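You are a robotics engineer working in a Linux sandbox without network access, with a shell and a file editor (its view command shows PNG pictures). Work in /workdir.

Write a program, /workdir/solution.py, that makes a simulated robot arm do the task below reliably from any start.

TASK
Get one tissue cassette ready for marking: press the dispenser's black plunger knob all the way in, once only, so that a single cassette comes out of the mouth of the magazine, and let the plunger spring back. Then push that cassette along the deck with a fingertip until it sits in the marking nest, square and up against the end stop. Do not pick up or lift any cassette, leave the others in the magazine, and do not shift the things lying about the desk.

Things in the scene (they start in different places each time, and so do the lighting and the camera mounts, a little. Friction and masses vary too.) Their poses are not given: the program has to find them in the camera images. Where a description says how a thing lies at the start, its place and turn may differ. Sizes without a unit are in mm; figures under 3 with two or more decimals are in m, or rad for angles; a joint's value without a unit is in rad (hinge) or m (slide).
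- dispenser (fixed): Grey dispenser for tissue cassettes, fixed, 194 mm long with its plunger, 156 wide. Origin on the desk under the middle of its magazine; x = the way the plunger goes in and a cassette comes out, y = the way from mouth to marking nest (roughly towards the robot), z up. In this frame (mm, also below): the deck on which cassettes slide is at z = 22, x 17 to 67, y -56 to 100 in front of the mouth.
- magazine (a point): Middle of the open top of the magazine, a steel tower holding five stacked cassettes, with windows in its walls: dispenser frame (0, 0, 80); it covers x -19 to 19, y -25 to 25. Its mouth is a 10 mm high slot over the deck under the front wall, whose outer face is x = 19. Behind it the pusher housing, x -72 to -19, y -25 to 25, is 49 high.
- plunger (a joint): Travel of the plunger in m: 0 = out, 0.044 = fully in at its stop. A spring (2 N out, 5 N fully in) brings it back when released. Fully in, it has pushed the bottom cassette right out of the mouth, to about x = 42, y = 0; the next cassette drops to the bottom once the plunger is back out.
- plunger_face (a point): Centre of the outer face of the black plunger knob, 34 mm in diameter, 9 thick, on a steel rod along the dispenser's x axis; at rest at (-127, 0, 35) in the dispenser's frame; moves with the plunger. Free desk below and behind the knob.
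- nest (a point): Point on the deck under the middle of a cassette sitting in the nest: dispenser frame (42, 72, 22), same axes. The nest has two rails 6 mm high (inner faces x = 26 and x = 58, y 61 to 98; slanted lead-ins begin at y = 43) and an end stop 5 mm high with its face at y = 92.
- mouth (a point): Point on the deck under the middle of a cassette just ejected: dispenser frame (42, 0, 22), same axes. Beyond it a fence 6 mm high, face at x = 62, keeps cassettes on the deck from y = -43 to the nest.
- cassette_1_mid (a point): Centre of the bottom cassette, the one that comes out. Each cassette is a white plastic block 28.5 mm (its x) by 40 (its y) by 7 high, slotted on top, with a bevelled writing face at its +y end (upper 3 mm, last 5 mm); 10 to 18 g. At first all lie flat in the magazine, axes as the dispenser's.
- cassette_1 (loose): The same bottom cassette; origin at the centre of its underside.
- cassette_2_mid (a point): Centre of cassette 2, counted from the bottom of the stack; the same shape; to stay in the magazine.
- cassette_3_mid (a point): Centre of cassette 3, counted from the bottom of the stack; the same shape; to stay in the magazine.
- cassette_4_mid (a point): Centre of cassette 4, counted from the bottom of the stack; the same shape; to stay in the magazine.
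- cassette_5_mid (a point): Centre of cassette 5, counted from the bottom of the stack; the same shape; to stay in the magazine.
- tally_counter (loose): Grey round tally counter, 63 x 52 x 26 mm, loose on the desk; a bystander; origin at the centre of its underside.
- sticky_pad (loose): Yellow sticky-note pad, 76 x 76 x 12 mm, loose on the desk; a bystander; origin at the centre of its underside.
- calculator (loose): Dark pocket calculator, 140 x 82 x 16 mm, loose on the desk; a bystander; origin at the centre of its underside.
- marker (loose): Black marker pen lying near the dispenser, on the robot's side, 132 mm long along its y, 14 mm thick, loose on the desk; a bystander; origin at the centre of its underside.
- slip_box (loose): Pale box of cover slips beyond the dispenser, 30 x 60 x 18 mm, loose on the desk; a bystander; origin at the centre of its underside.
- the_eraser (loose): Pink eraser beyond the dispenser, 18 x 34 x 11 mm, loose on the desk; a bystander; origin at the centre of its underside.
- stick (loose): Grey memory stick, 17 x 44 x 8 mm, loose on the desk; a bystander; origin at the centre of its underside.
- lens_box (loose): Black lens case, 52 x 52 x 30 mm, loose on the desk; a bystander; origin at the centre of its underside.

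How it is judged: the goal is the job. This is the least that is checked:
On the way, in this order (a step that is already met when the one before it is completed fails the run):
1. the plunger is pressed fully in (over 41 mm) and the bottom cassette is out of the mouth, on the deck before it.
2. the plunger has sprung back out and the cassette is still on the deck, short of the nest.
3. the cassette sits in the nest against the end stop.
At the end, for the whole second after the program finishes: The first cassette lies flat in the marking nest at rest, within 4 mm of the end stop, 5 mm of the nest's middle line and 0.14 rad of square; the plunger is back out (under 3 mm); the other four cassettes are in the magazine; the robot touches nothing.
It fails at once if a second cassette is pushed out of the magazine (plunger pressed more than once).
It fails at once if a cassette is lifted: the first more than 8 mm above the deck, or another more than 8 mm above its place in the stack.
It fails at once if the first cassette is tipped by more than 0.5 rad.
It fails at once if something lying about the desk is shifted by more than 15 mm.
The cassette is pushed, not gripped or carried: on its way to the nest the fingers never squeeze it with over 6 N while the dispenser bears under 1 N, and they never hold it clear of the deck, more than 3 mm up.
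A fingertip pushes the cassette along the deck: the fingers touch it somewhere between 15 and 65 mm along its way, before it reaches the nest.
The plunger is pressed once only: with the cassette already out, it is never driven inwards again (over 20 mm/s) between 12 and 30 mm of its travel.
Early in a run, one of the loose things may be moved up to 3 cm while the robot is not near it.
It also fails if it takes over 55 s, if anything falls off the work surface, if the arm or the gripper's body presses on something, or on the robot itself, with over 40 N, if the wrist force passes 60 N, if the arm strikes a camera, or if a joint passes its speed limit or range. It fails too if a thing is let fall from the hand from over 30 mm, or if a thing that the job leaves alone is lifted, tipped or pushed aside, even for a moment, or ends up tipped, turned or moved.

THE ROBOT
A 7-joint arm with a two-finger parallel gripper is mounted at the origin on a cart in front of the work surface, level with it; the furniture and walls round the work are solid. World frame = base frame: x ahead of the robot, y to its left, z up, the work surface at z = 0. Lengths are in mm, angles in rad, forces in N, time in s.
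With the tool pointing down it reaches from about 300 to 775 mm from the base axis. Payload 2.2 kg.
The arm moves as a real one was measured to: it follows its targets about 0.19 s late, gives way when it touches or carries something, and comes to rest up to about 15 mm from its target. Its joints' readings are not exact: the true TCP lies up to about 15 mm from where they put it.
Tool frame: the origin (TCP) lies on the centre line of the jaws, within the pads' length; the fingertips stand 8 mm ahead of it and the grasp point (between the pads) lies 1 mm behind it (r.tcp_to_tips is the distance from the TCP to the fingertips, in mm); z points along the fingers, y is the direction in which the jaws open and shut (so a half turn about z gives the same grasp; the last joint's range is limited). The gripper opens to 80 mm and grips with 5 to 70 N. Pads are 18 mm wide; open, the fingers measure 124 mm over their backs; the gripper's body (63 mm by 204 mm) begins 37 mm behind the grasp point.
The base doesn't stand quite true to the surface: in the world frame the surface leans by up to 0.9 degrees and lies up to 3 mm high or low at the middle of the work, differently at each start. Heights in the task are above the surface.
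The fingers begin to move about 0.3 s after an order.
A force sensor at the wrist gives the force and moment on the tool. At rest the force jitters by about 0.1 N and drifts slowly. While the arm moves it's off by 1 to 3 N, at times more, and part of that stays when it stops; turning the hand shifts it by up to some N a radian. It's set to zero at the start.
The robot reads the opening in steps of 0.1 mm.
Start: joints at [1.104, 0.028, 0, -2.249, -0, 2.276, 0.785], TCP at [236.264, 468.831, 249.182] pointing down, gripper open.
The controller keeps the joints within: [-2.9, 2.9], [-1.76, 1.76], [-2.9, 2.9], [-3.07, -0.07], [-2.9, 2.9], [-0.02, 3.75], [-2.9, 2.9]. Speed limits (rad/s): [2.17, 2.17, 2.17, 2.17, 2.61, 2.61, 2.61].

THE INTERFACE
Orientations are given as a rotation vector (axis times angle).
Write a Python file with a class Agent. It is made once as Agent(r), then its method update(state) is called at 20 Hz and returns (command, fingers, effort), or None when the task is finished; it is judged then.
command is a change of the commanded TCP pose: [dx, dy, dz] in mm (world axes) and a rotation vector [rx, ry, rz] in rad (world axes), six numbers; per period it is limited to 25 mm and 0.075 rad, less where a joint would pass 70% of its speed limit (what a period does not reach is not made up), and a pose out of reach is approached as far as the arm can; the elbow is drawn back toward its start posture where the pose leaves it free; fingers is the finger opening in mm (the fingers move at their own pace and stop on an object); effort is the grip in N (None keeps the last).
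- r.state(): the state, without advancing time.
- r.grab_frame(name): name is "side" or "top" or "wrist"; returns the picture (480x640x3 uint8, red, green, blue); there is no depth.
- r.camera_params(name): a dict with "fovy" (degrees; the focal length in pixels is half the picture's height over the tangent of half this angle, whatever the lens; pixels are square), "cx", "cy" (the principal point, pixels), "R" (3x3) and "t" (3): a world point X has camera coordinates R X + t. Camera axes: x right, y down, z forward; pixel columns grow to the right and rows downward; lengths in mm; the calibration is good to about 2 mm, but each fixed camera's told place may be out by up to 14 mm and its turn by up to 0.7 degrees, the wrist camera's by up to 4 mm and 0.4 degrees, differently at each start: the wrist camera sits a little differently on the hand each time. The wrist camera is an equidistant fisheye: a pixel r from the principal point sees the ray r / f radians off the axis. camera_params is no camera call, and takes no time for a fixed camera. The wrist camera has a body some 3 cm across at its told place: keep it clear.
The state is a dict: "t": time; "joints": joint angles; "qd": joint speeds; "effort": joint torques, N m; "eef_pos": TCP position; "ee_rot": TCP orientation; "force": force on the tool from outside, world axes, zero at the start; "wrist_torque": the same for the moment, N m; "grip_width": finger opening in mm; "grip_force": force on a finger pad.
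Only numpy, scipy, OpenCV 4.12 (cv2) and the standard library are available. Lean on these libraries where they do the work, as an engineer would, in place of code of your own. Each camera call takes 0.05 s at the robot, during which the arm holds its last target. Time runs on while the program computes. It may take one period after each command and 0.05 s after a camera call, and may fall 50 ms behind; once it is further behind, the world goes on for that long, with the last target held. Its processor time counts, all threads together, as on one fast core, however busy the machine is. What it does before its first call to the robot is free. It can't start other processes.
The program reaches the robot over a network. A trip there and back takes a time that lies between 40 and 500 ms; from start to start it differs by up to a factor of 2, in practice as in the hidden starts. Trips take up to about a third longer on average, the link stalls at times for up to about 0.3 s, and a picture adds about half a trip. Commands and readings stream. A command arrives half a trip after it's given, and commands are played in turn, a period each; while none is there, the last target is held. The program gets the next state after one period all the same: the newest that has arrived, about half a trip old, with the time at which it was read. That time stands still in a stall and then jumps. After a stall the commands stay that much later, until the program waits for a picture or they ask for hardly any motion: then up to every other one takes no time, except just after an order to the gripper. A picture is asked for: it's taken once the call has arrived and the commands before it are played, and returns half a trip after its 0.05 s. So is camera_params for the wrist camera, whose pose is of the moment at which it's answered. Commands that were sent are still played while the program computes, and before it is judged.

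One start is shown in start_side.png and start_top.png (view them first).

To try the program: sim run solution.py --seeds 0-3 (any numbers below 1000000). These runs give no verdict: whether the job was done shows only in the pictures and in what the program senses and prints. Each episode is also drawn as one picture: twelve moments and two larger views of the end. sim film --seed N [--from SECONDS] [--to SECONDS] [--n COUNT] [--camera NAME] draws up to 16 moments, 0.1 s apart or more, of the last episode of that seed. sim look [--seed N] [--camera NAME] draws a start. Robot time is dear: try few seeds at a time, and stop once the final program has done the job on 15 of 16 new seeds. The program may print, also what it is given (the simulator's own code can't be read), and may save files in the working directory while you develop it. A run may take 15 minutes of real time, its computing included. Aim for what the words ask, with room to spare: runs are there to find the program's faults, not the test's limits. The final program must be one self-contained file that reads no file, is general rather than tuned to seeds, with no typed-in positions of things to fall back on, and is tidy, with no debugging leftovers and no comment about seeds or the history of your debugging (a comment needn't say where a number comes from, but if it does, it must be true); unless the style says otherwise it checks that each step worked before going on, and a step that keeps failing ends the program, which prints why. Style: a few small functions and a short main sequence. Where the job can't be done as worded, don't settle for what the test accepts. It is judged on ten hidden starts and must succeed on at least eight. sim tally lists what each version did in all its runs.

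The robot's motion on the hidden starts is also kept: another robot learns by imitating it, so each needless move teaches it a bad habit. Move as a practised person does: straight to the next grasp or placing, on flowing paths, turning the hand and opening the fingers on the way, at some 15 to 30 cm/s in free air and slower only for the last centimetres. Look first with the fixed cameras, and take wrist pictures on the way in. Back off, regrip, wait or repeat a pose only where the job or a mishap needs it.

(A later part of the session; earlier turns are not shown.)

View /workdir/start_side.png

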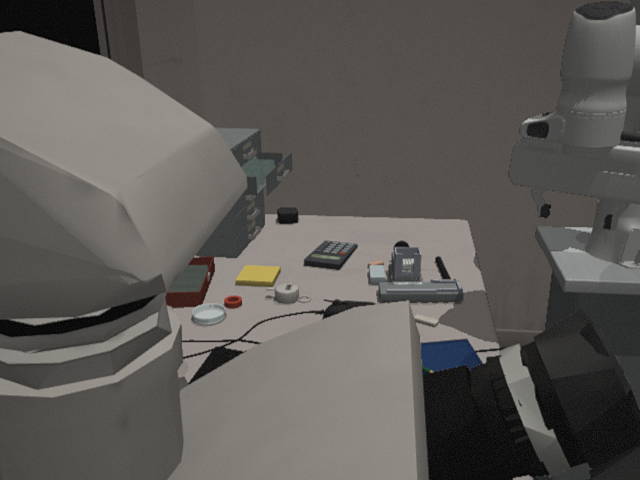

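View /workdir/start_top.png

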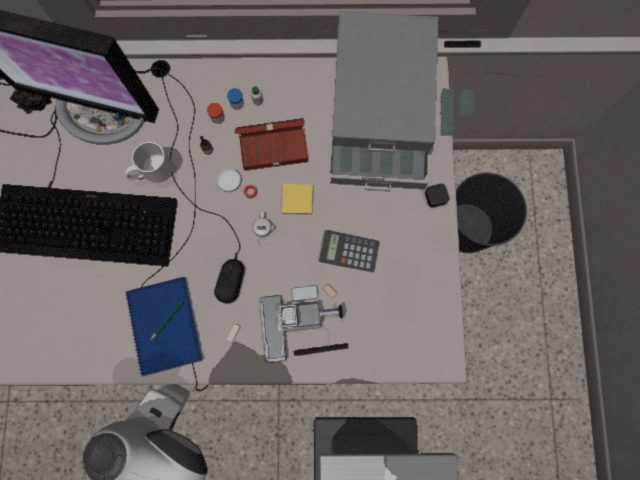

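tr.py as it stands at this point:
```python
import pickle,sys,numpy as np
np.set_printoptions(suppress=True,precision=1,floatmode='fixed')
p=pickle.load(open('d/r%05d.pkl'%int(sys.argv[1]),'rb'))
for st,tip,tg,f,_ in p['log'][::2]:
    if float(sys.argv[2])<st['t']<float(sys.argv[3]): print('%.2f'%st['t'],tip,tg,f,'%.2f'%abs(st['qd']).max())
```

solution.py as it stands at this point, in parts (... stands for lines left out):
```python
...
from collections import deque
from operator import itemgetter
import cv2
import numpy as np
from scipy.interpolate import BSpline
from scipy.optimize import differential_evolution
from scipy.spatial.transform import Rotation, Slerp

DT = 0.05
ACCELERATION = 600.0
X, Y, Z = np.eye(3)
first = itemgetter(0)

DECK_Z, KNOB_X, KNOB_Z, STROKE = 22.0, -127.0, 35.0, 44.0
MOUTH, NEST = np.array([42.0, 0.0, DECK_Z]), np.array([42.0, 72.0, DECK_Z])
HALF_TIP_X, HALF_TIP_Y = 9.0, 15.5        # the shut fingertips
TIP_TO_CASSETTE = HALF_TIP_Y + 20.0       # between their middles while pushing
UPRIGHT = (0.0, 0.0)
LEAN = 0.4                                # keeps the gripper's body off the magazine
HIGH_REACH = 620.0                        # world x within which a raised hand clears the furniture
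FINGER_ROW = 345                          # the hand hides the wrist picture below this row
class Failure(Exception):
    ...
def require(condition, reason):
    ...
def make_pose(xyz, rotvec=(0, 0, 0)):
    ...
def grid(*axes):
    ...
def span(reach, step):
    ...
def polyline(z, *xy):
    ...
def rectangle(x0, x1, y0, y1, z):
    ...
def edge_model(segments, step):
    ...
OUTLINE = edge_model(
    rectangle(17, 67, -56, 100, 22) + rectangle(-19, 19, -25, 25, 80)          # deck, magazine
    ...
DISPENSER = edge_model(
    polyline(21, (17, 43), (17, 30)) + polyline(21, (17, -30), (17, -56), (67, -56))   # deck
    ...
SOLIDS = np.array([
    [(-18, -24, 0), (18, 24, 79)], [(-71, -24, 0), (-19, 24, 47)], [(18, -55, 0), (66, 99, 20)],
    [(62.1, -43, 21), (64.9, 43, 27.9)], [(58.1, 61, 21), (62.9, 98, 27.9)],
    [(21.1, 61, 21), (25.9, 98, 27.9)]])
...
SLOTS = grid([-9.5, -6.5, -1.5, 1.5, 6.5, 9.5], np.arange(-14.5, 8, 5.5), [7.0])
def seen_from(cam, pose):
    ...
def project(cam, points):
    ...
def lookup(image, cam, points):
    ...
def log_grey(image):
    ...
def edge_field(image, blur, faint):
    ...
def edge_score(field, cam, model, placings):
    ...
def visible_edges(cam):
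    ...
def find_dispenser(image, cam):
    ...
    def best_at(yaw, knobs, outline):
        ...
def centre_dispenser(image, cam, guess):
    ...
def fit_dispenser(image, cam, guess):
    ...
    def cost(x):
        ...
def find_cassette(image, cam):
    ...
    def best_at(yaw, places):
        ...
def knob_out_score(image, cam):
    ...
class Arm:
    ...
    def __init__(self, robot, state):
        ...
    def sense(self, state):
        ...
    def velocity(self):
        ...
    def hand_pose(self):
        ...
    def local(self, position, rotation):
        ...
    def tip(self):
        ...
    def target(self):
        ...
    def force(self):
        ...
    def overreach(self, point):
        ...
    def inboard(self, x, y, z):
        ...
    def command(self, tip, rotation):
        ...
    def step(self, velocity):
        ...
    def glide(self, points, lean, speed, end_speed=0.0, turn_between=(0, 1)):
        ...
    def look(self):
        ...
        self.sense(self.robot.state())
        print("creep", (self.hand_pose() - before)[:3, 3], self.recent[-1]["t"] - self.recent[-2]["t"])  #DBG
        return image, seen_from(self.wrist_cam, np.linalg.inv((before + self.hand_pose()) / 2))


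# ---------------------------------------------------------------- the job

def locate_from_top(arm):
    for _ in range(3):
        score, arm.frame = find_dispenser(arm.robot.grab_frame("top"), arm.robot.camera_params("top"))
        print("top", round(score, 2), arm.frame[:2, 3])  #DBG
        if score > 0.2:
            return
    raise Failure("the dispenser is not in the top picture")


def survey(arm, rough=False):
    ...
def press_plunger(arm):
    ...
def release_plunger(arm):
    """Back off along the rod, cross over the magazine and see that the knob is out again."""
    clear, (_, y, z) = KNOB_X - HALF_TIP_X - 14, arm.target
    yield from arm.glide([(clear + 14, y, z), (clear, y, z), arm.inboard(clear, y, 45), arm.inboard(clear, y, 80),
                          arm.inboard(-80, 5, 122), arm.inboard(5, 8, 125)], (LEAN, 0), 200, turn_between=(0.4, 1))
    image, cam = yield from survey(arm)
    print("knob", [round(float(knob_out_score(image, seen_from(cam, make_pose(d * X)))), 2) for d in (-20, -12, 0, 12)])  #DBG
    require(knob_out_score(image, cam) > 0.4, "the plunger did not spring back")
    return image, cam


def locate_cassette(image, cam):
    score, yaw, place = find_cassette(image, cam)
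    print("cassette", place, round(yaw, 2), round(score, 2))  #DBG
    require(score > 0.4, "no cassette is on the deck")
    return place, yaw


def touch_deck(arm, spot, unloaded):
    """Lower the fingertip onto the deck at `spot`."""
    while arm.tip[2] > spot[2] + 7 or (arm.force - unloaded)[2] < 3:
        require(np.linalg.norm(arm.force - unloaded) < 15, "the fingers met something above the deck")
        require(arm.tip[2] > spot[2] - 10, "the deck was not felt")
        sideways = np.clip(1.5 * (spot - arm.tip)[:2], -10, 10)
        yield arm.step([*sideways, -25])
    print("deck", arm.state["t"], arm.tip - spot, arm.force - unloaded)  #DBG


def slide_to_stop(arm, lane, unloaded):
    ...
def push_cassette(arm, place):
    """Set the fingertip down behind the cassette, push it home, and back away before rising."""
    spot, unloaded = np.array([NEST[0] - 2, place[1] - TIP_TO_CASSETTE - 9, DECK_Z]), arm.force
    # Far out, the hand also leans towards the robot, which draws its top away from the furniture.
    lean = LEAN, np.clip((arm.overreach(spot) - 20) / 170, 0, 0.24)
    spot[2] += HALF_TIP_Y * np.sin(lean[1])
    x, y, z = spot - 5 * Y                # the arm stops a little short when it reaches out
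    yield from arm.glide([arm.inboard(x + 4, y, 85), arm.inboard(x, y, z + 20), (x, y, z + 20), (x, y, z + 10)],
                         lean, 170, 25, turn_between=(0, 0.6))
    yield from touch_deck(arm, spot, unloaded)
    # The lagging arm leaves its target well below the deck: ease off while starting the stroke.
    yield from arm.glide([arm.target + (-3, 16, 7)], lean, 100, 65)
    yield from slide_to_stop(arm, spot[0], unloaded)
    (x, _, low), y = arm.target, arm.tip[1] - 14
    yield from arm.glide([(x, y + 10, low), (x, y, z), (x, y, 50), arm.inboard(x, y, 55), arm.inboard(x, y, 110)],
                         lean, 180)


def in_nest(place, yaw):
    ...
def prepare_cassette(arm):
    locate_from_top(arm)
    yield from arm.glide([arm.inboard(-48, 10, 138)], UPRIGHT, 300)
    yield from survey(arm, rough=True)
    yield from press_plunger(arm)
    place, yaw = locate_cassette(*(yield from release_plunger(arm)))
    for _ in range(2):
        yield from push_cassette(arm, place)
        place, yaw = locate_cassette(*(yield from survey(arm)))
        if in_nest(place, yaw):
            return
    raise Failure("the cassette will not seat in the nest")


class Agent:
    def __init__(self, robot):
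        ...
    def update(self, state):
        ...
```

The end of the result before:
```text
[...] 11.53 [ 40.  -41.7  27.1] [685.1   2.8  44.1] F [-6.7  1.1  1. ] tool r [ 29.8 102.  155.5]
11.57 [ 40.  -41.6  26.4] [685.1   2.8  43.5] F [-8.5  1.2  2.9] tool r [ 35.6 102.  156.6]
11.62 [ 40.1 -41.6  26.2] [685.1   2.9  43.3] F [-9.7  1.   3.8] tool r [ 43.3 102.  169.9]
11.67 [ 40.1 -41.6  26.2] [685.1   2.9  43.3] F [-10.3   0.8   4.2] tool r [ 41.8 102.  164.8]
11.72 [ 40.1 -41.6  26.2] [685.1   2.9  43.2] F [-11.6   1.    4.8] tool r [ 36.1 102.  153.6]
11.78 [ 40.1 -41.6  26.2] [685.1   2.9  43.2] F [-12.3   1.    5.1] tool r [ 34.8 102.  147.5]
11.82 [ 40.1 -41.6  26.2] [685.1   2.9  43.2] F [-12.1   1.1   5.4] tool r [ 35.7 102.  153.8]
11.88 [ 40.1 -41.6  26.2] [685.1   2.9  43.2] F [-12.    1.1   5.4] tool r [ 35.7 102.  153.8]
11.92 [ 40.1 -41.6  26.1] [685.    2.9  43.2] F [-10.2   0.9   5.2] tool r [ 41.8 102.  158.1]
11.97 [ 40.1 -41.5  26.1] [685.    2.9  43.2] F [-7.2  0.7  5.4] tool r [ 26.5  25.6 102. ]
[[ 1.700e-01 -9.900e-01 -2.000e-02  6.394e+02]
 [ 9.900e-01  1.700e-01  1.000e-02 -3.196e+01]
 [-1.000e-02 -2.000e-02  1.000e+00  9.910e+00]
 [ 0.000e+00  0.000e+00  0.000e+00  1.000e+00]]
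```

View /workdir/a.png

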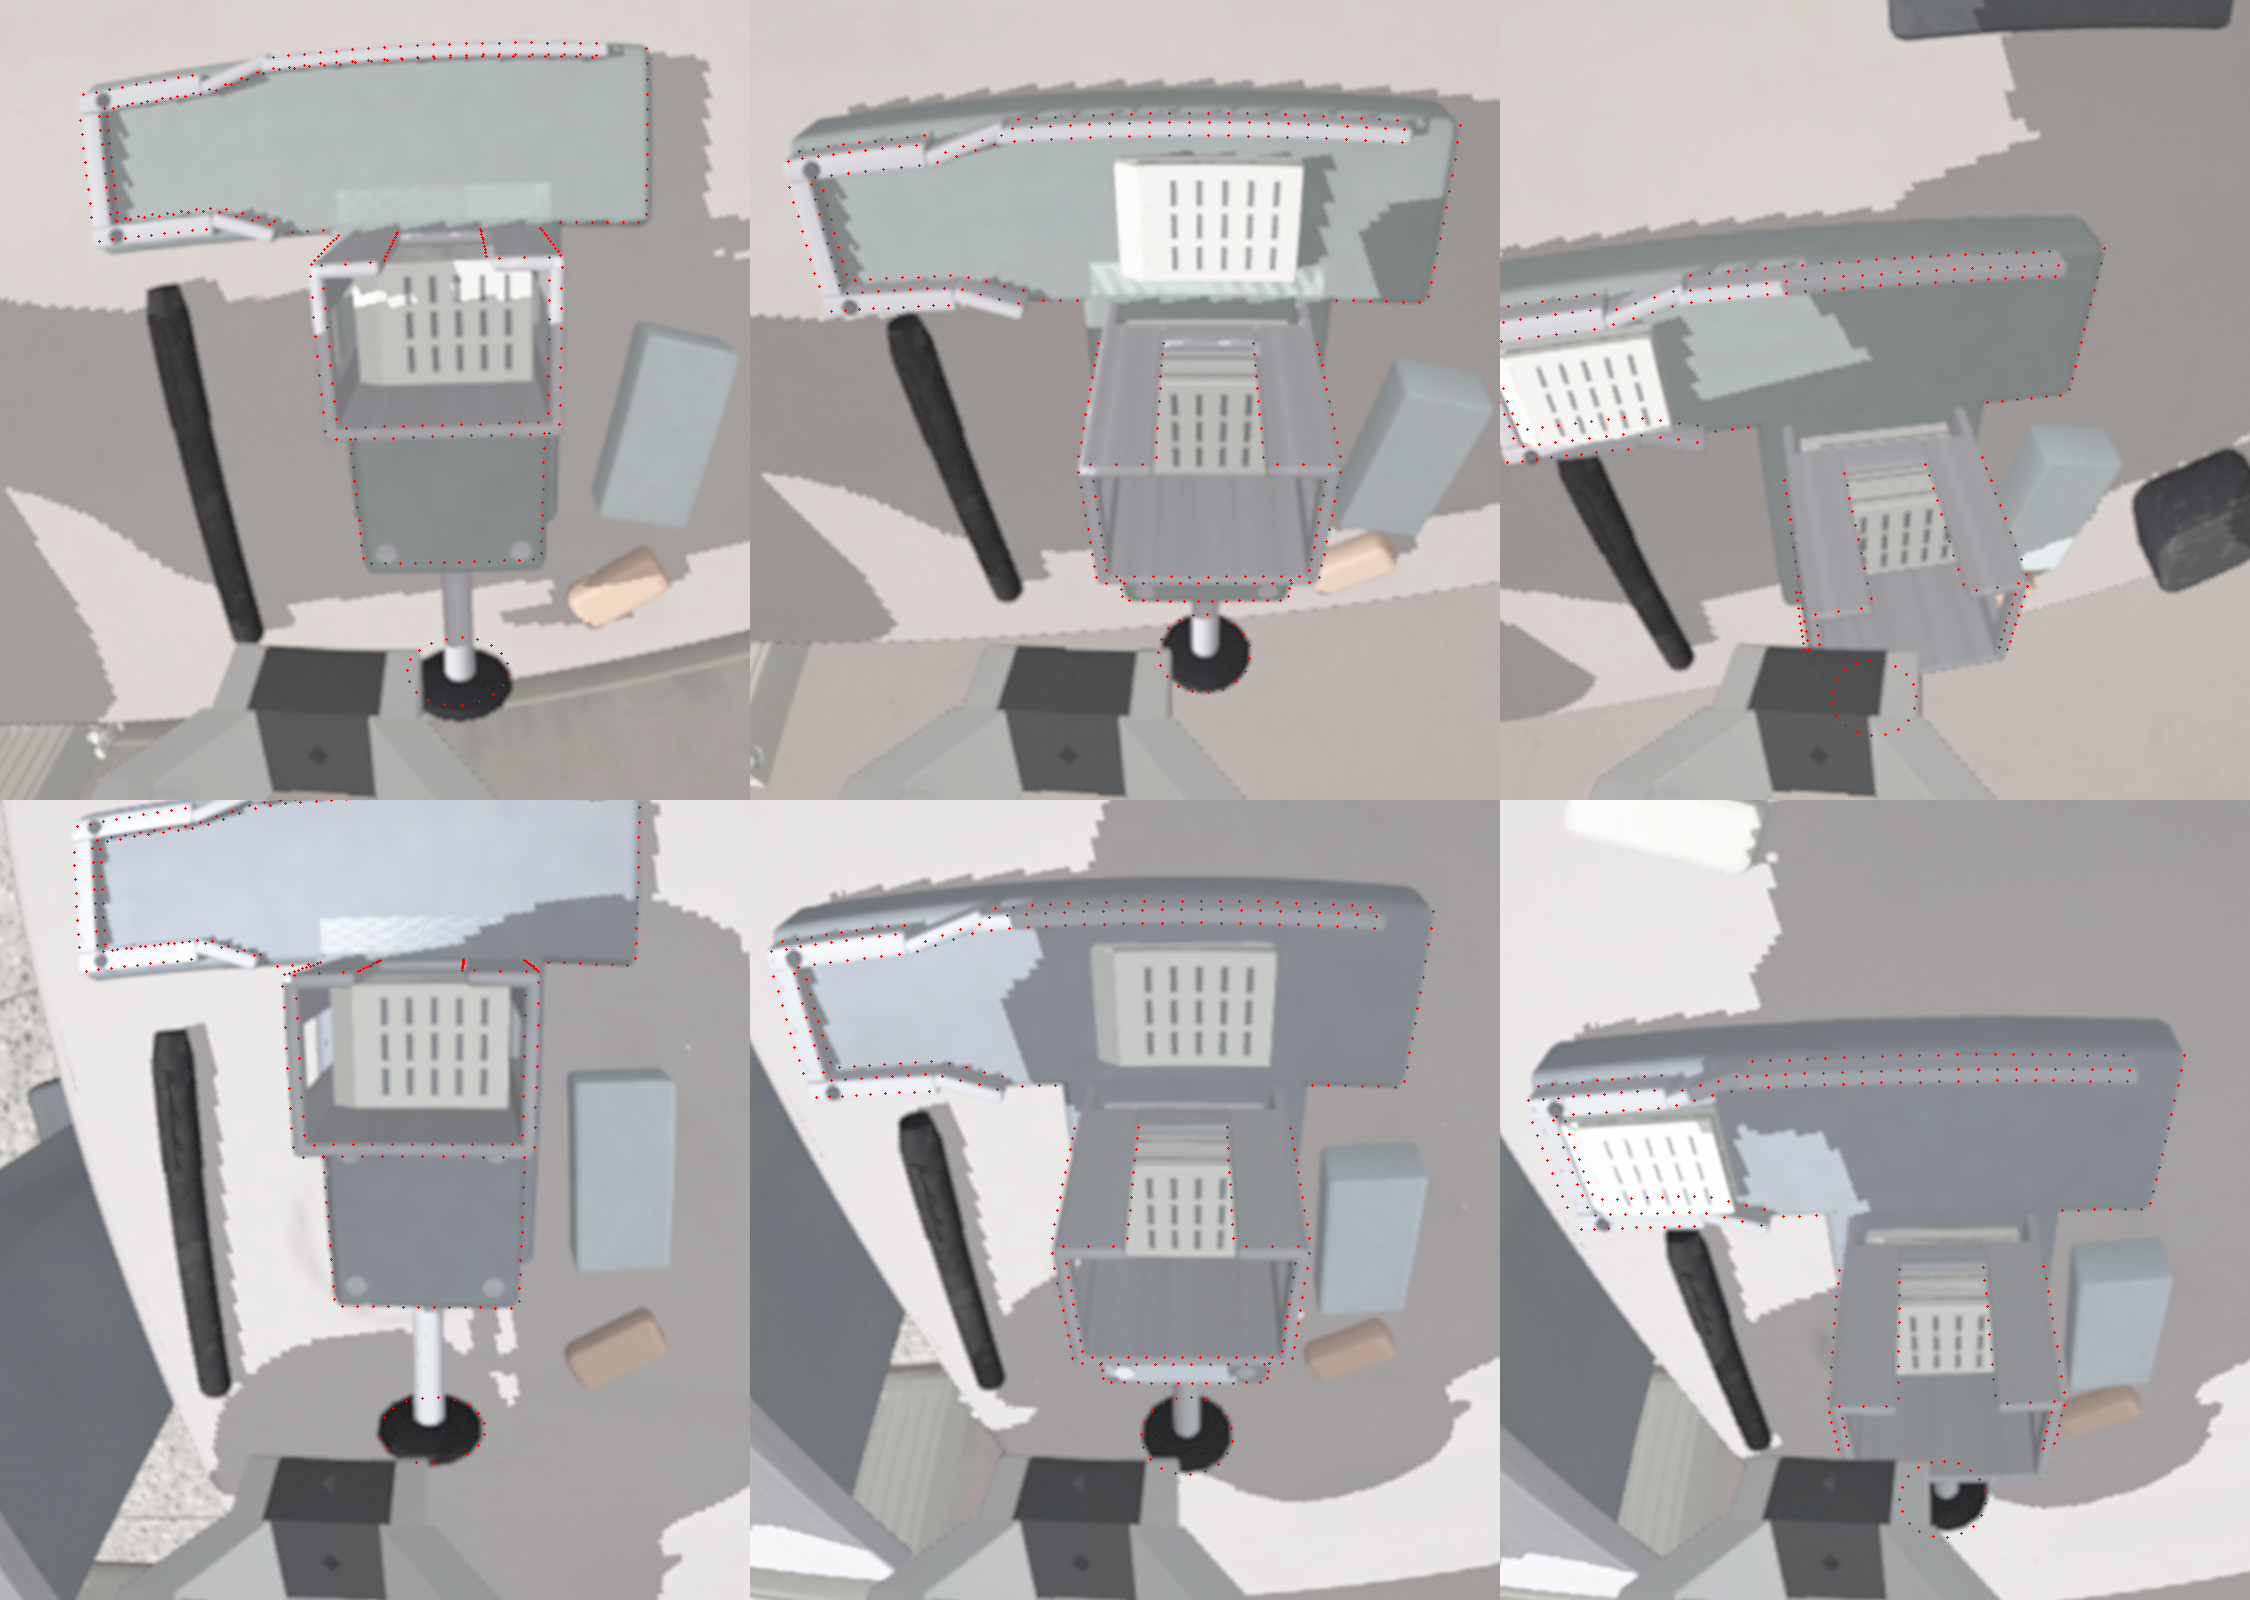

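```bash
cd /workdir; python3 - <<'E'
s=open('solution.py').read()
def rep(a,b):
    global s
    assert s.count(a)==1,a
    s=s.replace(a,b)
rep("(arm.overreach(spot) - 20) / 170, 0, 0.24)","(arm.overreach(spot) - 10) / 170, 0, 0.3)")
rep("spot[2] += HALF_TIP_Y * np.sin(lean[1])","spot[2] += np.sin(lean) @ [HALF_TIP_X, HALF_TIP_Y]")
rep("arm.inboard(x, y, z + 20), (x, y, z + 20), (x, y, z + 10)]","arm.inboard(x, y, z + 17), (x, y, z + 17), (x, y, z + 7)]")
rep("arm.tip[2] > spot[2] - 10","arm.tip[2] > spot[2] - 12")
rep("knob_out_score(image, cam) > 0.4","knob_out_score(image, cam) > 0.45")
rep('''        if in_nest(place, yaw):
''','''        if in_nest(place, yaw):
            print(f"Cassette seated: {place[0] - NEST[0]:+.1f} mm across, {place[1] - NEST[1]:+.1f} mm along, "
                  f"{yaw:+.2f} rad")
''')
rep('''def locate_cassette(image, cam):
''','''def locate_cassette(image, cam):
    """Where the cassette lies on the deck, and its turn."""
''')
rep("def locate_from_top(arm):\n",'def locate_from_top(arm):\n    """Set the dispenser\'s frame roughly from the top camera."""\n')
rep('''    place, yaw = locate_cassette(*(yield from release_plunger(arm)))
''','''    view = yield from release_plunger(arm)
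    place, yaw = locate_cassette(*view)
''')
rep('''        place, yaw = locate_cassette(*(yield from survey(arm)))
''','''        view = yield from survey(arm)
        place, yaw = locate_cassette(*view)
''')
open('full.py','w').write(s)
open('solution.py','w').write(''.join(l for l in s.splitlines(True) if '#DBG' not in l))
E
cat full.py wrap.txt > dev.py; sim run dev.py --seeds 205 > o.txt; grep -v creep o.txt; python3 tr.py $(awk '$1=="log"{print $2}' o.txt) 10.7 14; sed -n '/- motion/,$p' solution.py
```

```text
seed 205: ran (16.96 s, 0.62 s of it while the program computed)
  peaks (forces smoothed over 0.04 s; joint_speed as a share of its limit): {'wrist_N': 13.11, 'joint_speed': 0.36}
  printed:
    top 0.36 [634.2 -34.3]
    fit 0.52 [-3.9 -2.8  7.9]
    stop 7.1917 [-2.2  4.8 -6.5] [-10.4   5.    1.1]
    fit 0.62 [ 6.1 -0.7  0.9]
    knob [0.23, 0.26, 0.79, 0.07]
    cassette [41.  0. 22.] 0.0 0.97
    deck 11.6833 [ 1.8 -2.8 -3.4] [-0.8  5.6  8.3]
    end 13.7417 [-0.1 -2.2  0.6] [ 0.3 -6.5  0.7]
    fit 0.53 [ 1.7  1.9 -0.2]
    cassette [40.  70.8 22. ] 0.0 0.96
    Cassette seated: -2.0 mm across, -1.2 mm along, +0.00 rad
    log 3525
    x range 39.0 41.7 z range -0.1 0.5 rise at stop 1.6 peak Fy 7.9 landing y -41.2
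seed 205 drawn, picture: /workdir/pics/film_22_205.png
1 run
10.73 [43.6 18.4 48.6] [ 40.0 -43.0  43.7] [-0.1  1.8 -1.4] 0.41
10.84 [41.4  1.0 47.9] [ 40.0 -49.1  38.9] [ 1.0  0.4 -0.2] 0.54
10.93 [ 40.0 -16.1  49.5] [ 40.0 -50.0  35.8] [ 0.8  1.1 -0.1] 0.56
11.04 [ 38.6 -32.7  49.0] [ 40.2 -51.0  33.3] [-0.1 -0.0  0.8] 0.45
11.14 [ 37.8 -36.4  41.9] [ 40.5 -52.0  30.8] [ 0.0  1.8 -0.2] 0.23
11.23 [ 38.2 -39.2  36.5] [ 40.8 -52.9  28.3] [ 0.5  0.9 -0.1] 0.18
11.34 [ 39.6 -42.5  32.7] [ 40.9 -53.3  25.8] [ 0.9  0.8 -0.3] 0.13
11.44 [ 40.5 -44.5  30.3] [ 40.8 -53.3  23.3] [ 0.4  0.4 -0.2] 0.09
11.53 [ 41.2 -46.0  28.7] [ 40.7 -53.2  20.8] [ 0.5 -0.3  0.1] 0.08
11.64 [ 41.8 -47.3  27.1] [ 40.4 -52.8  18.3] [0.1 1.8 2.8] 0.05
11.74 [ 41.9 -47.4  26.8] [ 40.0 -50.6  19.3] [-0.1  5.1  6.8] 0.03
11.84 [ 41.9 -47.4  26.8] [ 38.8 -44.0  22.2] [-0.2  4.6  6.6] 0.02
11.94 [ 41.8 -47.4  26.8] [ 37.4 -36.8  25.3] [0.1 4.7 6.6] 0.01
12.03 [ 41.7 -47.3  26.7] [ 37.2 -30.3  26.2] [1.0 3.8 7.1] 0.00
12.14 [ 41.6 -46.9  26.9] [ 36.9 -23.8  26.7] [ 1.8 -1.8  3.3] 0.06
12.24 [ 41.4 -45.9  26.9] [ 36.7 -17.3  26.9] [ 0.9 -2.7  3.7] 0.11
12.33 [ 40.9 -43.3  26.9] [ 36.5 -10.8  27.0] [ 1.2 -2.9  3.1] 0.18
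12.43 [ 40.1 -38.4  26.9] [36.5 -4.3 27.1] [ 0.9 -3.0  2.9] 0.23
12.54 [ 39.5 -31.8  26.9] [36.6  2.2 27.3] [ 0.8 -2.9  3.1] 0.26
12.64 [ 39.2 -25.1  26.9] [36.7  8.7 27.4] [ 1.3 -2.7  3.5] 0.26
12.74 [ 39.0 -18.4  26.9] [36.8 15.2 27.6] [ 1.2 -2.7  3.3] 0.26
12.84 [ 39.0 -11.6  26.8] [37.0 21.7 27.7] [ 0.8 -2.7  2.8] 0.25
12.94 [39.1 -4.9 26.8] [37.1 28.2 27.8] [ 1.0 -2.8  3.3] 0.24
13.04 [39.1  1.8 26.9] [37.2 34.6 27.9] [ 0.8 -2.2  3.1] 0.24
13.14 [39.2  8.4 26.8] [37.4 39.6 28.0] [ 0.3 -3.0  3.4] 0.24
13.24 [39.3 15.1 26.8] [37.5 43.2 27.4] [-0.1 -2.7  2.6] 0.23
13.33 [39.4 21.1 26.8] [37.6 45.8 26.8] [ 0.7 -2.3  3.1] 0.22
13.43 [39.5 27.0 26.8] [37.7 47.7 26.2] [ 1.1 -2.2  2.7] 0.18
13.54 [39.6 31.9 26.8] [37.7 49.5 25.6] [ 0.5 -2.4  3.0] 0.13
13.64 [39.8 34.2 27.1] [37.8 51.3 25.0] [ 0.5 -5.4  1.4] 0.08
13.74 [39.9 34.3 27.4] [37.8 51.4 24.7] [ 0.9 -6.3  0.7] 0.06
13.83 [39.9 34.4 27.5] [37.8 45.8 24.8] [ 0.9 -7.0  0.9] 0.05
13.94 [40.0 34.5 27.8] [37.8 34.5 25.4] [ 0.6 -7.7  1.1] 0.04
# ---------------------------------------------------------------- motion

class Arm:
    """Moves the fingertips in the dispenser's frame; its generators yield one command a period."""

    def __init__(self, robot, state):
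        self.robot, self.state, self.frame = robot, state, np.eye(4)
        self.position, self.rotation = state["eef_pos"], Rotation.from_rotvec(state["ee_rot"])
        self.wrist_cam = seen_from(dict(robot.camera_params("wrist"), fisheye=True), self.hand_pose())
        self.recent = deque(maxlen=4)

    def sense(self, state):
        if state["t"] > self.state["t"]:
            self.recent.append(state)
        self.state = state

    @property
    def velocity(self):
        old, new = self.recent[0], self.recent[-1]
        return (new["eef_pos"] - old["eef_pos"]) @ self.frame[:3, :3] / (new["t"] - old["t"])

    def hand_pose(self):
        return make_pose(self.state["eef_pos"], self.state["ee_rot"])

    def local(self, position, rotation):
        tip = position + rotation.apply(self.robot.tcp_to_tips * Z)
        return (tip - self.frame[:3, 3]) @ self.frame[:3, :3]

    @property
    def tip(self):
        return self.local(self.state["eef_pos"], Rotation.from_rotvec(self.state["ee_rot"]))

    @property
    def target(self):
        return self.local(self.position, self.rotation)

    @property
    def force(self):
        return self.state["force"] @ self.frame[:3, :3]

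    def overreach(self, point):
        return max((self.frame @ [*point, 1])[0] - HIGH_REACH, 0)

    def inboard(self, x, y, z):
        """The point, drawn towards the robot as far as a raised hand needs to clear the furniture."""
        return x, y - self.overreach((x, y, z)) / self.frame[0, 1], z

    def command(self, tip, rotation):
        position = (self.frame @ [*tip, 1])[:3] - rotation.apply(self.robot.tcp_to_tips * Z)
        change = np.r_[position - self.position, (rotation * self.rotation.inv()).as_rotvec()]
        self.position, self.rotation = position, rotation
        return change

    def step(self, velocity):
        return self.command(self.target + DT * np.asarray(velocity), self.rotation)

    def glide(self, points, lean, speed, end_speed=0.0, turn_between=(0, 1)):
        """Follow a curve that rounds the corners at `points`, turning the hand on the way.

        The hand ends with its jaws along y, leaning by the two angles `lean` towards +x and +y.
        """
        points = np.vstack([self.target, points])
        degree = min(2, len(points) - 1)
        knots = np.r_[[0] * degree, np.linspace(0, 1, len(points) - degree + 1), [1] * degree]
        curve = BSpline(knots, points, degree)(np.linspace(0, 1, 400))
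        way = np.r_[0, np.linalg.norm(np.diff(curve, axis=0), axis=1).cumsum()]
        pace = np.sqrt(np.minimum(2 * ACCELERATION * way, end_speed ** 2 + 2 * ACCELERATION * (way[-1] - way)))
        pace = np.minimum(pace, speed)
        times = np.r_[0, (2 * np.diff(way) / (pace[1:] + pace[:-1])).cumsum()]
        goal = Rotation.from_matrix(self.frame[:3, :3]) * Rotation.from_euler("xy", [np.pi - lean[1], lean[0]])
        turn = Slerp([0, 1], Rotation.concatenate([self.rotation, goal]))
        for t in np.linspace(0, times[-1], int(times[-1] / DT) + 2)[1:]:
            require(np.linalg.norm(self.force) < 30, "the hand ran into something")
            share = np.interp(t / times[-1], turn_between, [0, 1])
            yield self.command([np.interp(t, times, c) for c in curve.T], turn(np.sin(share * np.pi / 2) ** 2))

    def look(self):
        """Let the arm come to rest; return the wrist picture and its camera in the world."""
        for i in range(24):
            yield np.zeros(6)
            if i > 3 and np.linalg.norm(self.velocity) < 25:
                break
        before = self.hand_pose()
        image = self.robot.grab_frame("wrist")
        self.sense(self.robot.state())
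        return image, seen_from(self.wrist_cam, np.linalg.inv((before + self.hand_pose()) / 2))


# ---------------------------------------------------------------- the job

def locate_from_top(arm):
    """Set the dispenser's frame roughly from the top camera."""
    for _ in range(3):
        score, arm.frame = find_dispenser(arm.robot.grab_frame("top"), arm.robot.camera_params("top"))
        if score > 0.2:
            return
    raise Failure("the dispenser is not in the top picture")


def survey(arm, rough=False):
    """Refit the dispenser in a wrist picture; return the picture and its camera in the new frame."""
    for _ in range(3):
        image, cam = yield from arm.look()
        score, frame = fit_dispenser(image, cam, centre_dispenser(image, cam, arm.frame) if rough else arm.frame)
        if score > 0.35:
            arm.frame = frame
            return image, seen_from(cam, frame)
    raise Failure("the dispenser is not clear in the wrist picture")


def press_plunger(arm):
    """Come down behind the knob and drive it in until its stop is felt."""
    height, touch = KNOB_Z - 7, KNOB_X - HALF_TIP_X
    home, unloaded = touch + STROKE, arm.force
    behind = touch - 20
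    yield from arm.glide([arm.inboard(behind, 0, 125), arm.inboard(behind, 0, 45), (behind, 0, height),
                          (touch - 6, 0, height)], UPRIGHT, 220, 60)
    while not (arm.tip[0] > home - 11 and (unloaded - arm.force)[0] > 10 and arm.velocity[0] < 8):
        require(np.linalg.norm(arm.force - unloaded) < 28, "the plunger is jammed, or the fingers hit something")
        require(arm.tip[0] < home + 10, "the fingers missed the plunger")
        yield arm.step(X * (60 if arm.target[0] < home + 10 else 25))


def release_plunger(arm):
    """Back off along the rod, cross over the magazine and see that the knob is out again."""
    clear, (_, y, z) = KNOB_X - HALF_TIP_X - 14, arm.target
    yield from arm.glide([(clear + 14, y, z), (clear, y, z), arm.inboard(clear, y, 45), arm.inboard(clear, y, 80),
                          arm.inboard(-80, 5, 122), arm.inboard(5, 8, 125)], (LEAN, 0), 200, turn_between=(0.4, 1))
    image, cam = yield from survey(arm)
    require(knob_out_score(image, cam) > 0.45, "the plunger did not spring back")
    return image, cam


def locate_cassette(image, cam):
    """Where the cassette lies on the deck, and its turn."""
    score, yaw, place = find_cassette(image, cam)
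    require(score > 0.4, "no cassette is on the deck")
    return place, yaw


def touch_deck(arm, spot, unloaded):
    """Lower the fingertip onto the deck at `spot`."""
    while arm.tip[2] > spot[2] + 7 or (arm.force - unloaded)[2] < 3:
        require(np.linalg.norm(arm.force - unloaded) < 15, "the fingers met something above the deck")
        require(arm.tip[2] > spot[2] - 12, "the deck was not felt")
        sideways = np.clip(1.5 * (spot - arm.tip)[:2], -10, 10)
        yield arm.step([*sideways, -25])


def slide_to_stop(arm, lane, unloaded):
    """Slide the fingertip, resting lightly on the deck, along x = `lane` until the end stop is felt."""
    home, floor = NEST[1] - TIP_TO_CASSETTE, arm.tip[2]
    while not (arm.tip[1] > home - 8 and (unloaded - arm.force)[1] > 4.5 and arm.velocity[1] < 6):
        load, tip = arm.force - unloaded, arm.tip
        require(np.linalg.norm(load) < 18, "the cassette is jammed short of the nest")
        require(tip[1] < home + 12, "the fingers missed the cassette")
        forward = np.clip(3 * (home + 16 - arm.target[1]), 18, 65)
        # Near the stop the finger bears down a little, or the arm's give would lever the cassette up.
        rise = 2 * (load[2] - 2.5) if forward > 40 else -6
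        yield arm.step([1.5 * (lane - tip[0]), forward, rise - 4 * max(tip[2] - floor - 1, 0)])


def push_cassette(arm, place):
    """Set the fingertip down behind the cassette, push it home, and back away before rising."""
    spot, unloaded = np.array([NEST[0] - 2, place[1] - TIP_TO_CASSETTE - 9, DECK_Z]), arm.force
    # Far out, the hand also leans towards the robot, which draws its top away from the furniture.
    lean = LEAN, np.clip((arm.overreach(spot) - 10) / 170, 0, 0.3)
    spot[2] += np.sin(lean) @ [HALF_TIP_X, HALF_TIP_Y]
    x, y, z = spot - 5 * Y                # the arm stops a little short when it reaches out
    yield from arm.glide([arm.inboard(x + 4, y, 85), arm.inboard(x, y, z + 17), (x, y, z + 17), (x, y, z + 7)],
                         lean, 170, 25, turn_between=(0, 0.6))
    yield from touch_deck(arm, spot, unloaded)
    # The lagging arm leaves its target well below the deck: ease off while starting the stroke.
    yield from arm.glide([arm.target + (-3, 16, 7)], lean, 100, 65)
    yield from slide_to_stop(arm, spot[0], unloaded)
    (x, _, low), y = arm.target, arm.tip[1] - 14
    yield from arm.glide([(x, y + 10, low), (x, y, z), (x, y, 50), arm.inboard(x, y, 55), arm.inboard(x, y, 110)],
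                         lean, 180)


def in_nest(place, yaw):
    return abs(place[0] - NEST[0]) < 5 and place[1] > NEST[1] - 3 and abs(yaw) < 0.12


def prepare_cassette(arm):
    locate_from_top(arm)
    yield from arm.glide([arm.inboard(-48, 10, 138)], UPRIGHT, 300)
    yield from survey(arm, rough=True)
    yield from press_plunger(arm)
    view = yield from release_plunger(arm)
    place, yaw = locate_cassette(*view)
    for _ in range(2):
        yield from push_cassette(arm, place)
        view = yield from survey(arm)
        place, yaw = locate_cassette(*view)
        if in_nest(place, yaw):
            print(f"Cassette seated: {place[0] - NEST[0]:+.1f} mm across, {place[1] - NEST[1]:+.1f} mm along, "
                  f"{yaw:+.2f} rad")
            return
    raise Failure("the cassette will not seat in the nest")


class Agent:
    def __init__(self, robot):
        self.robot, self.arm, self.job = robot, None, None

    def update(self, state):
        if self.arm is None:
            self.arm = Arm(self.robot, state)
            self.job = prepare_cassette(self.arm)
        self.arm.sense(state)
        try:
            return next(self.job), 0.0, 20.0
        except StopIteration:
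            return None
        except Failure as reason:
            print("Stopped:", reason)
            return None
```

```bash
cd /workdir; sed -i 's/^first = itemgetter(0)/BY_SCORE = itemgetter(0)/; s/key=first/key=BY_SCORE/' solution.py; grep -n "first\|DBG" solution.py; awk 'length>118' solution.py; sim run solution.py --seeds 1000-1007 | grep -v printed:
```

```text
seed 1000: ran (16.02 s, 0.68 s of it while the program computed)
  peaks (forces smoothed over 0.04 s; joint_speed as a share of its limit): {'wrist_N': 13.15, 'joint_speed': 0.4}
    Cassette seated: -2.5 mm across, +0.5 mm along, +0.00 rad
seed 1001: ran (17.33 s, 0.62 s of it while the program computed)
  peaks (forces smoothed over 0.04 s; joint_speed as a share of its limit): {'wrist_N': 13.36, 'joint_speed': 0.43}
    Cassette seated: +0.0 mm across, +0.8 mm along, +0.02 rad
seed 1002: ran (17.12 s, 0.67 s of it while the program computed)
  peaks (forces smoothed over 0.04 s; joint_speed as a share of its limit): {'wrist_N': 12.61, 'joint_speed': 0.41}
    Cassette seated: -1.5 mm across, -1.0 mm along, +0.04 rad
seed 1003: ran (15.46 s, 0.6 s of it while the program computed)
  peaks (forces smoothed over 0.04 s; joint_speed as a share of its limit): {'wrist_N': 12.68, 'joint_speed': 0.45}
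    Cassette seated: -1.5 mm across, +0.5 mm along, +0.00 rad
seed 1004: ran (16.19 s, 0.6 s of it while the program computed)
  peaks (forces smoothed over 0.04 s; joint_speed as a share of its limit): {'wrist_N': 12.89, 'joint_speed': 0.49}
    Cassette seated: -2.0 mm across, -0.5 mm along, +0.00 rad
seed 1005: ran (15.89 s, 0.53 s of it while the program computed)
  peaks (forces smoothed over 0.04 s; joint_speed as a share of its limit): {'wrist_N': 12.92, 'joint_speed': 0.41}
    Cassette seated: -1.5 mm across, -0.5 mm along, +0.00 rad
seed 1006: ran (16.02 s, 0.68 s of it while the program computed)
  peaks (forces smoothed over 0.04 s; joint_speed as a share of its limit): {'wrist_N': 12.58, 'joint_speed': 0.4}
    Cassette seated: -2.0 mm across, +0.5 mm along, +0.02 rad
seed 1007: ran (16.36 s, 0.66 s of it while the program computed)
  peaks (forces smoothed over 0.04 s; joint_speed as a share of its limit): {'wrist_N': 12.72, 'joint_speed': 0.33}
    Cassette seated: -1.5 mm across, -0.8 mm along, +0.00 rad
seed 1000 drawn, picture: /workdir/pics/film_30_1000.png
seed 1001 drawn, picture: /workdir/pics/film_30_1001.png
seed 1002 drawn, picture: /workdir/pics/film_30_1002.png
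seed 1003 drawn, picture: /workdir/pics/film_30_1003.png
seed 1004 drawn, picture: /workdir/pics/film_30_1004.png
seed 1005 drawn, picture: /workdir/pics/film_30_1005.png
seed 1006 drawn, picture: /workdir/pics/film_30_1006.png
seed 1007 drawn, picture: /workdir/pics/film_30_1007.png
8 run
```

```bash
cd /workdir; sim run solution.py --seeds 1008-1015 | grep -v "printed:\|drawn"; sim tally | tail -4; python3 -c "
import cv2,numpy as np,glob
ims=[cv2.imread(glob.glob('pics/film_*_%d.png'%s)[0]) for s in range(1000,1016)]
c=[cv2.resize(np.hstack([i[815:1015,150:400],i[820:1020,820:1070]]),None,fx=1.1,fy=1.1) for i in ims]
cv2.imwrite('a.png',np.vstack([np.hstack(c[k*4:k*4+4]) for k in range(4)]))"; sim film --seed 1002 --from 4.5 --to 14.5 --n 16 --camera wrist
```

View /workdir/a.png

```text
seed 1008: ran (16.19 s, 0.74 s of it while the program computed)
  peaks (forces smoothed over 0.04 s; joint_speed as a share of its limit): {'wrist_N': 12.22, 'joint_speed': 0.58}
    Cassette seated: -1.5 mm across, +0.5 mm along, +0.00 rad
seed 1009: ran (15.96 s, 0.71 s of it while the program computed)
  peaks (forces smoothed over 0.04 s; joint_speed as a share of its limit): {'wrist_N': 12.41, 'joint_speed': 0.44}
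    Cassette seated: -1.5 mm across, -1.0 mm along, -0.02 rad
seed 1010: ran (16.27 s, 0.51 s of it while the program computed)
  peaks (forces smoothed over 0.04 s; joint_speed as a share of its limit): {'wrist_N': 12.48, 'joint_speed': 0.44}
    Cassette seated: -2.0 mm across, +1.0 mm along, +0.02 rad
seed 1011: ran (16.5 s, 0.78 s of it while the program computed)
  peaks (forces smoothed over 0.04 s; joint_speed as a share of its limit): {'wrist_N': 15.43, 'joint_speed': 0.4}
    Cassette seated: -2.5 mm across, +0.2 mm along, +0.02 rad
seed 1012: ran (16.42 s, 0.71 s of it while the program computed)
  peaks (forces smoothed over 0.04 s; joint_speed as a share of its limit): {'wrist_N': 12.73, 'joint_speed': 0.53}
    Cassette seated: -2.5 mm across, +0.5 mm along, -0.02 rad
seed 1013: ran (16.39 s, 0.7 s of it while the program computed)
  peaks (forces smoothed over 0.04 s; joint_speed as a share of its limit): {'wrist_N': 13.87, 'joint_speed': 0.43}
    Cassette seated: -2.0 mm across, -0.8 mm along, +0.02 rad
seed 1014: ran (16.49 s, 0.49 s of it while the program computed)
  peaks (forces smoothed over 0.04 s; joint_speed as a share of its limit): {'wrist_N': 11.91, 'joint_speed': 0.52}
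    Cassette seated: +1.5 mm across, -1.5 mm along, -0.06 rad
seed 1015: ran (17.37 s, 0.69 s of it while the program computed)
  peaks (forces smoothed over 0.04 s; joint_speed as a share of its limit): {'wrist_N': 13.12, 'joint_speed': 0.4}
    Cassette seated: -1.5 mm across, -1.5 mm along, +0.00 rad
8 run
version 7, dev.py: 2 runs, on seeds 28,77; peak wrist force 12 N, highest fall 1 mm, largest shift of a thing to be left alone 0 mm
version 8, dev.py: 6 runs, on seeds 200-205; peak wrist force 15 N, highest fall 1 mm, largest shift of a thing to be left alone 0 mm
version 9, dev.py: 1 runs, on seeds 205; peak wrist force 13 N, highest fall 0 mm, largest shift of a thing to be left alone 0 mm
version 10, solution.py as it stands: 16 runs, on seeds 1000-1015; peak wrist force 15 N, highest fall 1 mm, largest shift of a thing to be left alone 0 mm
picture: /workdir/pics/part_4_1002.png
```

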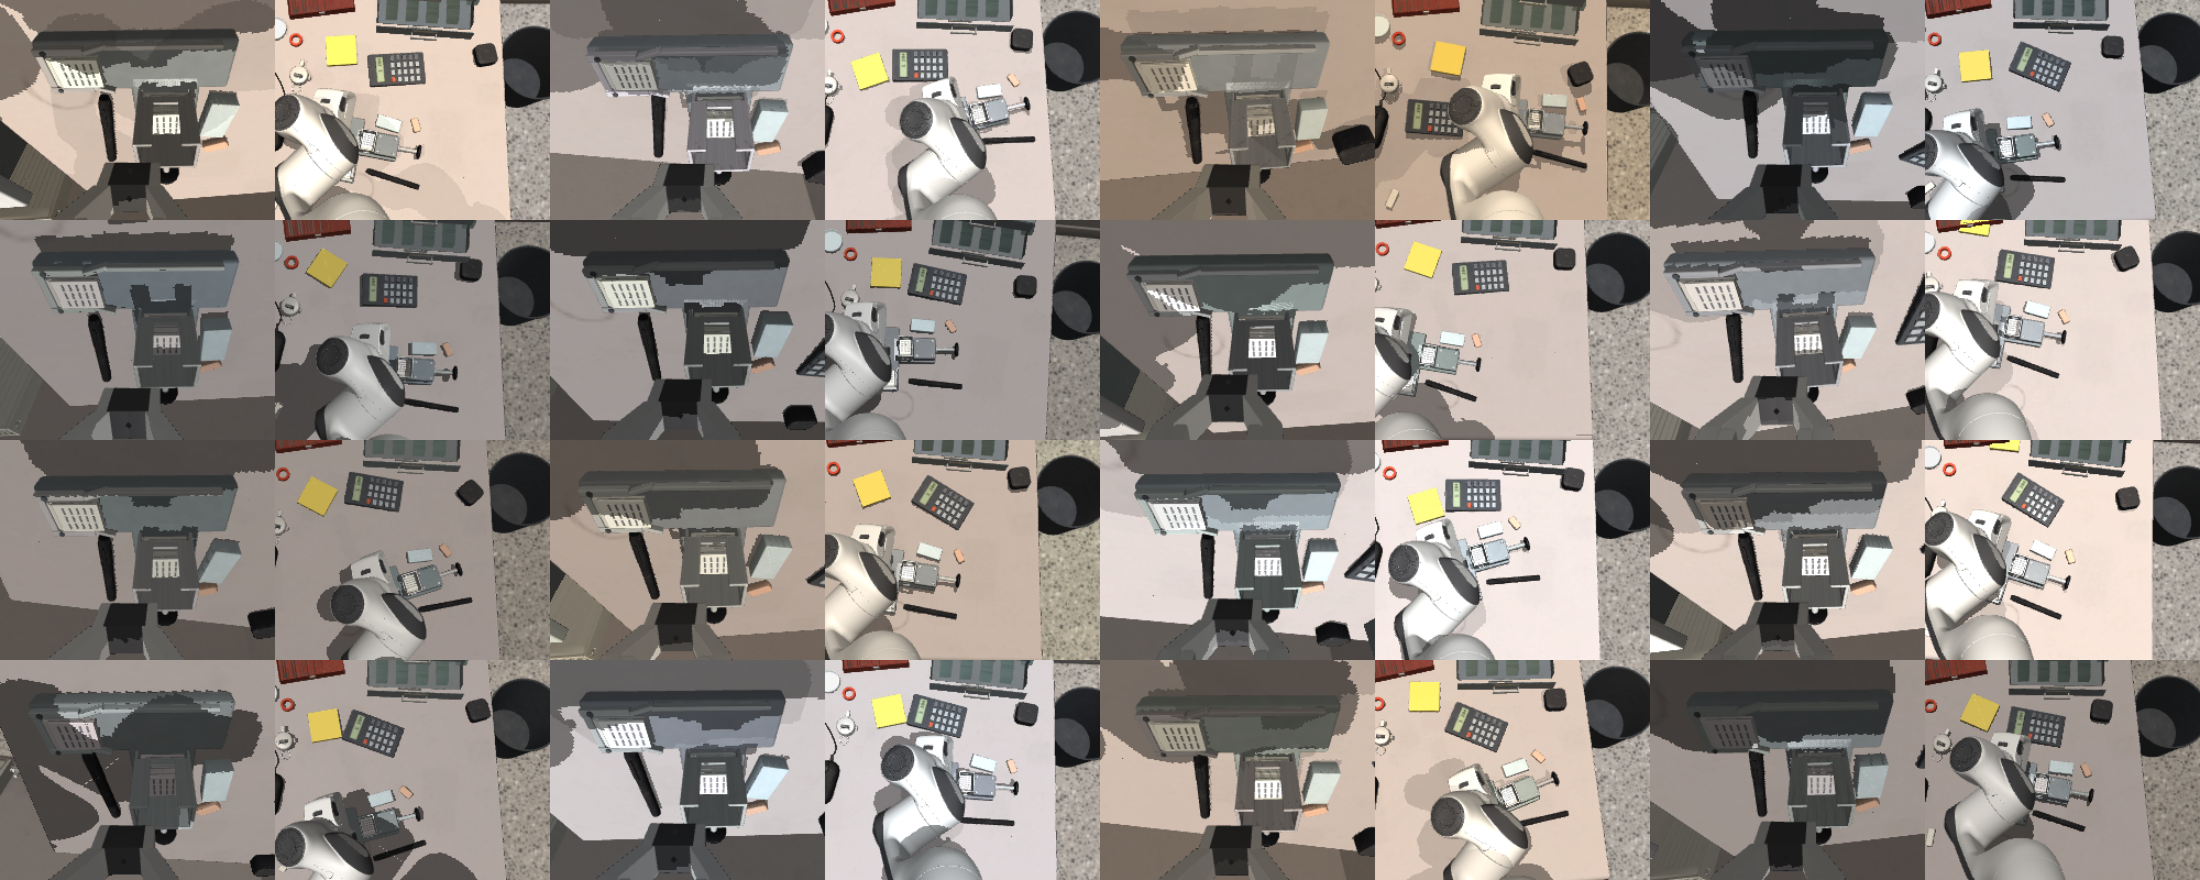

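View /workdir/pics/part_4_1002.png

```bash
cd /workdir; sim tally; sed -n 1,36p solution.py; wc -l solution.py
```

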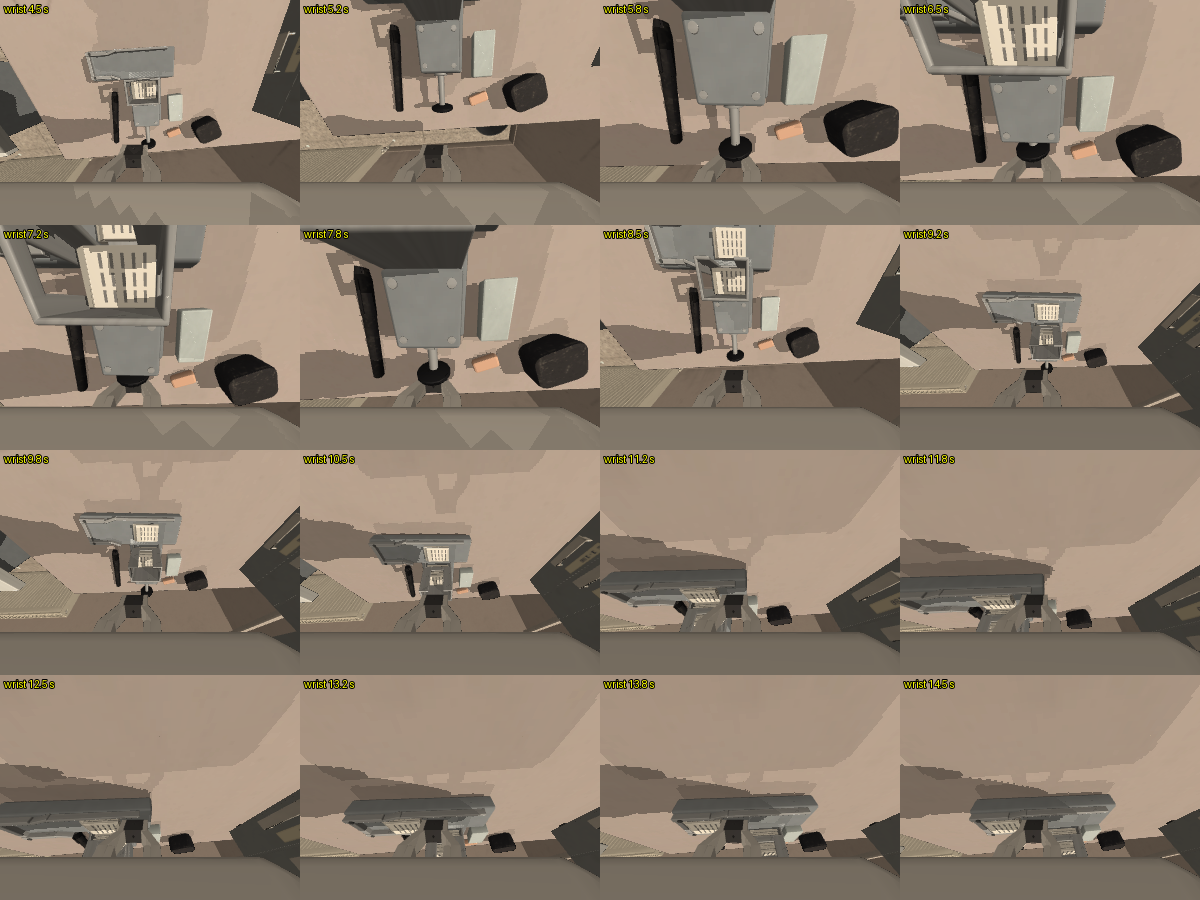

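```text
version 1, probe.py: 2 runs, on seeds 0-1; peak wrist force 0 N, highest fall 0 mm, largest shift of a thing to be left alone 0 mm
version 2, explore.py: 3 runs, on seeds 0-2; peak wrist force 1 N, highest fall 0 mm, largest shift of a thing to be left alone 0 mm
version 3, dev.py: 2 runs, on seeds 0-1; peak wrist force 14 N, highest fall 1 mm, largest shift of a thing to be left alone 0 mm
version 4, dev.py: 2 runs, on seeds 20,77; peak wrist force 29 N, highest fall 0 mm, largest shift of a thing to be left alone 0 mm
version 5, dev.py: 2 runs, on seeds 77,110; peak wrist force 40 N, highest fall 1 mm, largest shift of a thing to be left alone 0 mm
version 6, dev.py: 2 runs, on seeds 77,123; peak wrist force 17 N, highest fall 1 mm, largest shift of a thing to be left alone 0 mm
version 7, dev.py: 2 runs, on seeds 28,77; peak wrist force 12 N, highest fall 1 mm, largest shift of a thing to be left alone 0 mm
version 8, dev.py: 6 runs, on seeds 200-205; peak wrist force 15 N, highest fall 1 mm, largest shift of a thing to be left alone 0 mm
version 9, dev.py: 1 runs, on seeds 205; peak wrist force 13 N, highest fall 0 mm, largest shift of a thing to be left alone 0 mm
version 10, solution.py as it stands: 16 runs, on seeds 1000-1015; peak wrist force 15 N, highest fall 1 mm, largest shift of a thing to be left alone 0 mm
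"""Eject one tissue cassette from the dispenser and push it into the marking nest.

The dispenser is found by matching its edges, roughly in the top camera and then
closely in the wrist camera. The shut fingers press the plunger and push the
cassette; the plunger's stop, the deck and the end stop are felt by force.
Lengths are in mm and, unless said otherwise, in the dispenser's frame.
"""
from collections import deque
from operator import itemgetter

import cv2
import numpy as np
from scipy.interpolate import BSpline
from scipy.optimize import differential_evolution
from scipy.spatial.transform import Rotation, Slerp

DT = 0.05
ACCELERATION = 600.0
X, Y, Z = np.eye(3)
BY_SCORE = itemgetter(0)

DECK_Z, KNOB_X, KNOB_Z, STROKE = 22.0, -127.0, 35.0, 44.0
MOUTH, NEST = np.array([42.0, 0.0, DECK_Z]), np.array([42.0, 72.0, DECK_Z])
HALF_TIP_X, HALF_TIP_Y = 9.0, 15.5        # the shut fingertips
TIP_TO_CASSETTE = HALF_TIP_Y + 20.0       # between their middles while pushing
UPRIGHT = (0.0, 0.0)
LEAN = 0.4                                # keeps the gripper's body off the magazine
HIGH_REACH = 620.0                        # world x within which a raised hand clears the furniture
FINGER_ROW = 345                          # the hand hides the wrist picture below this row


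class Failure(Exception):
    """A step of the job did not work."""


def require(condition, reason):
448 solution.py
```

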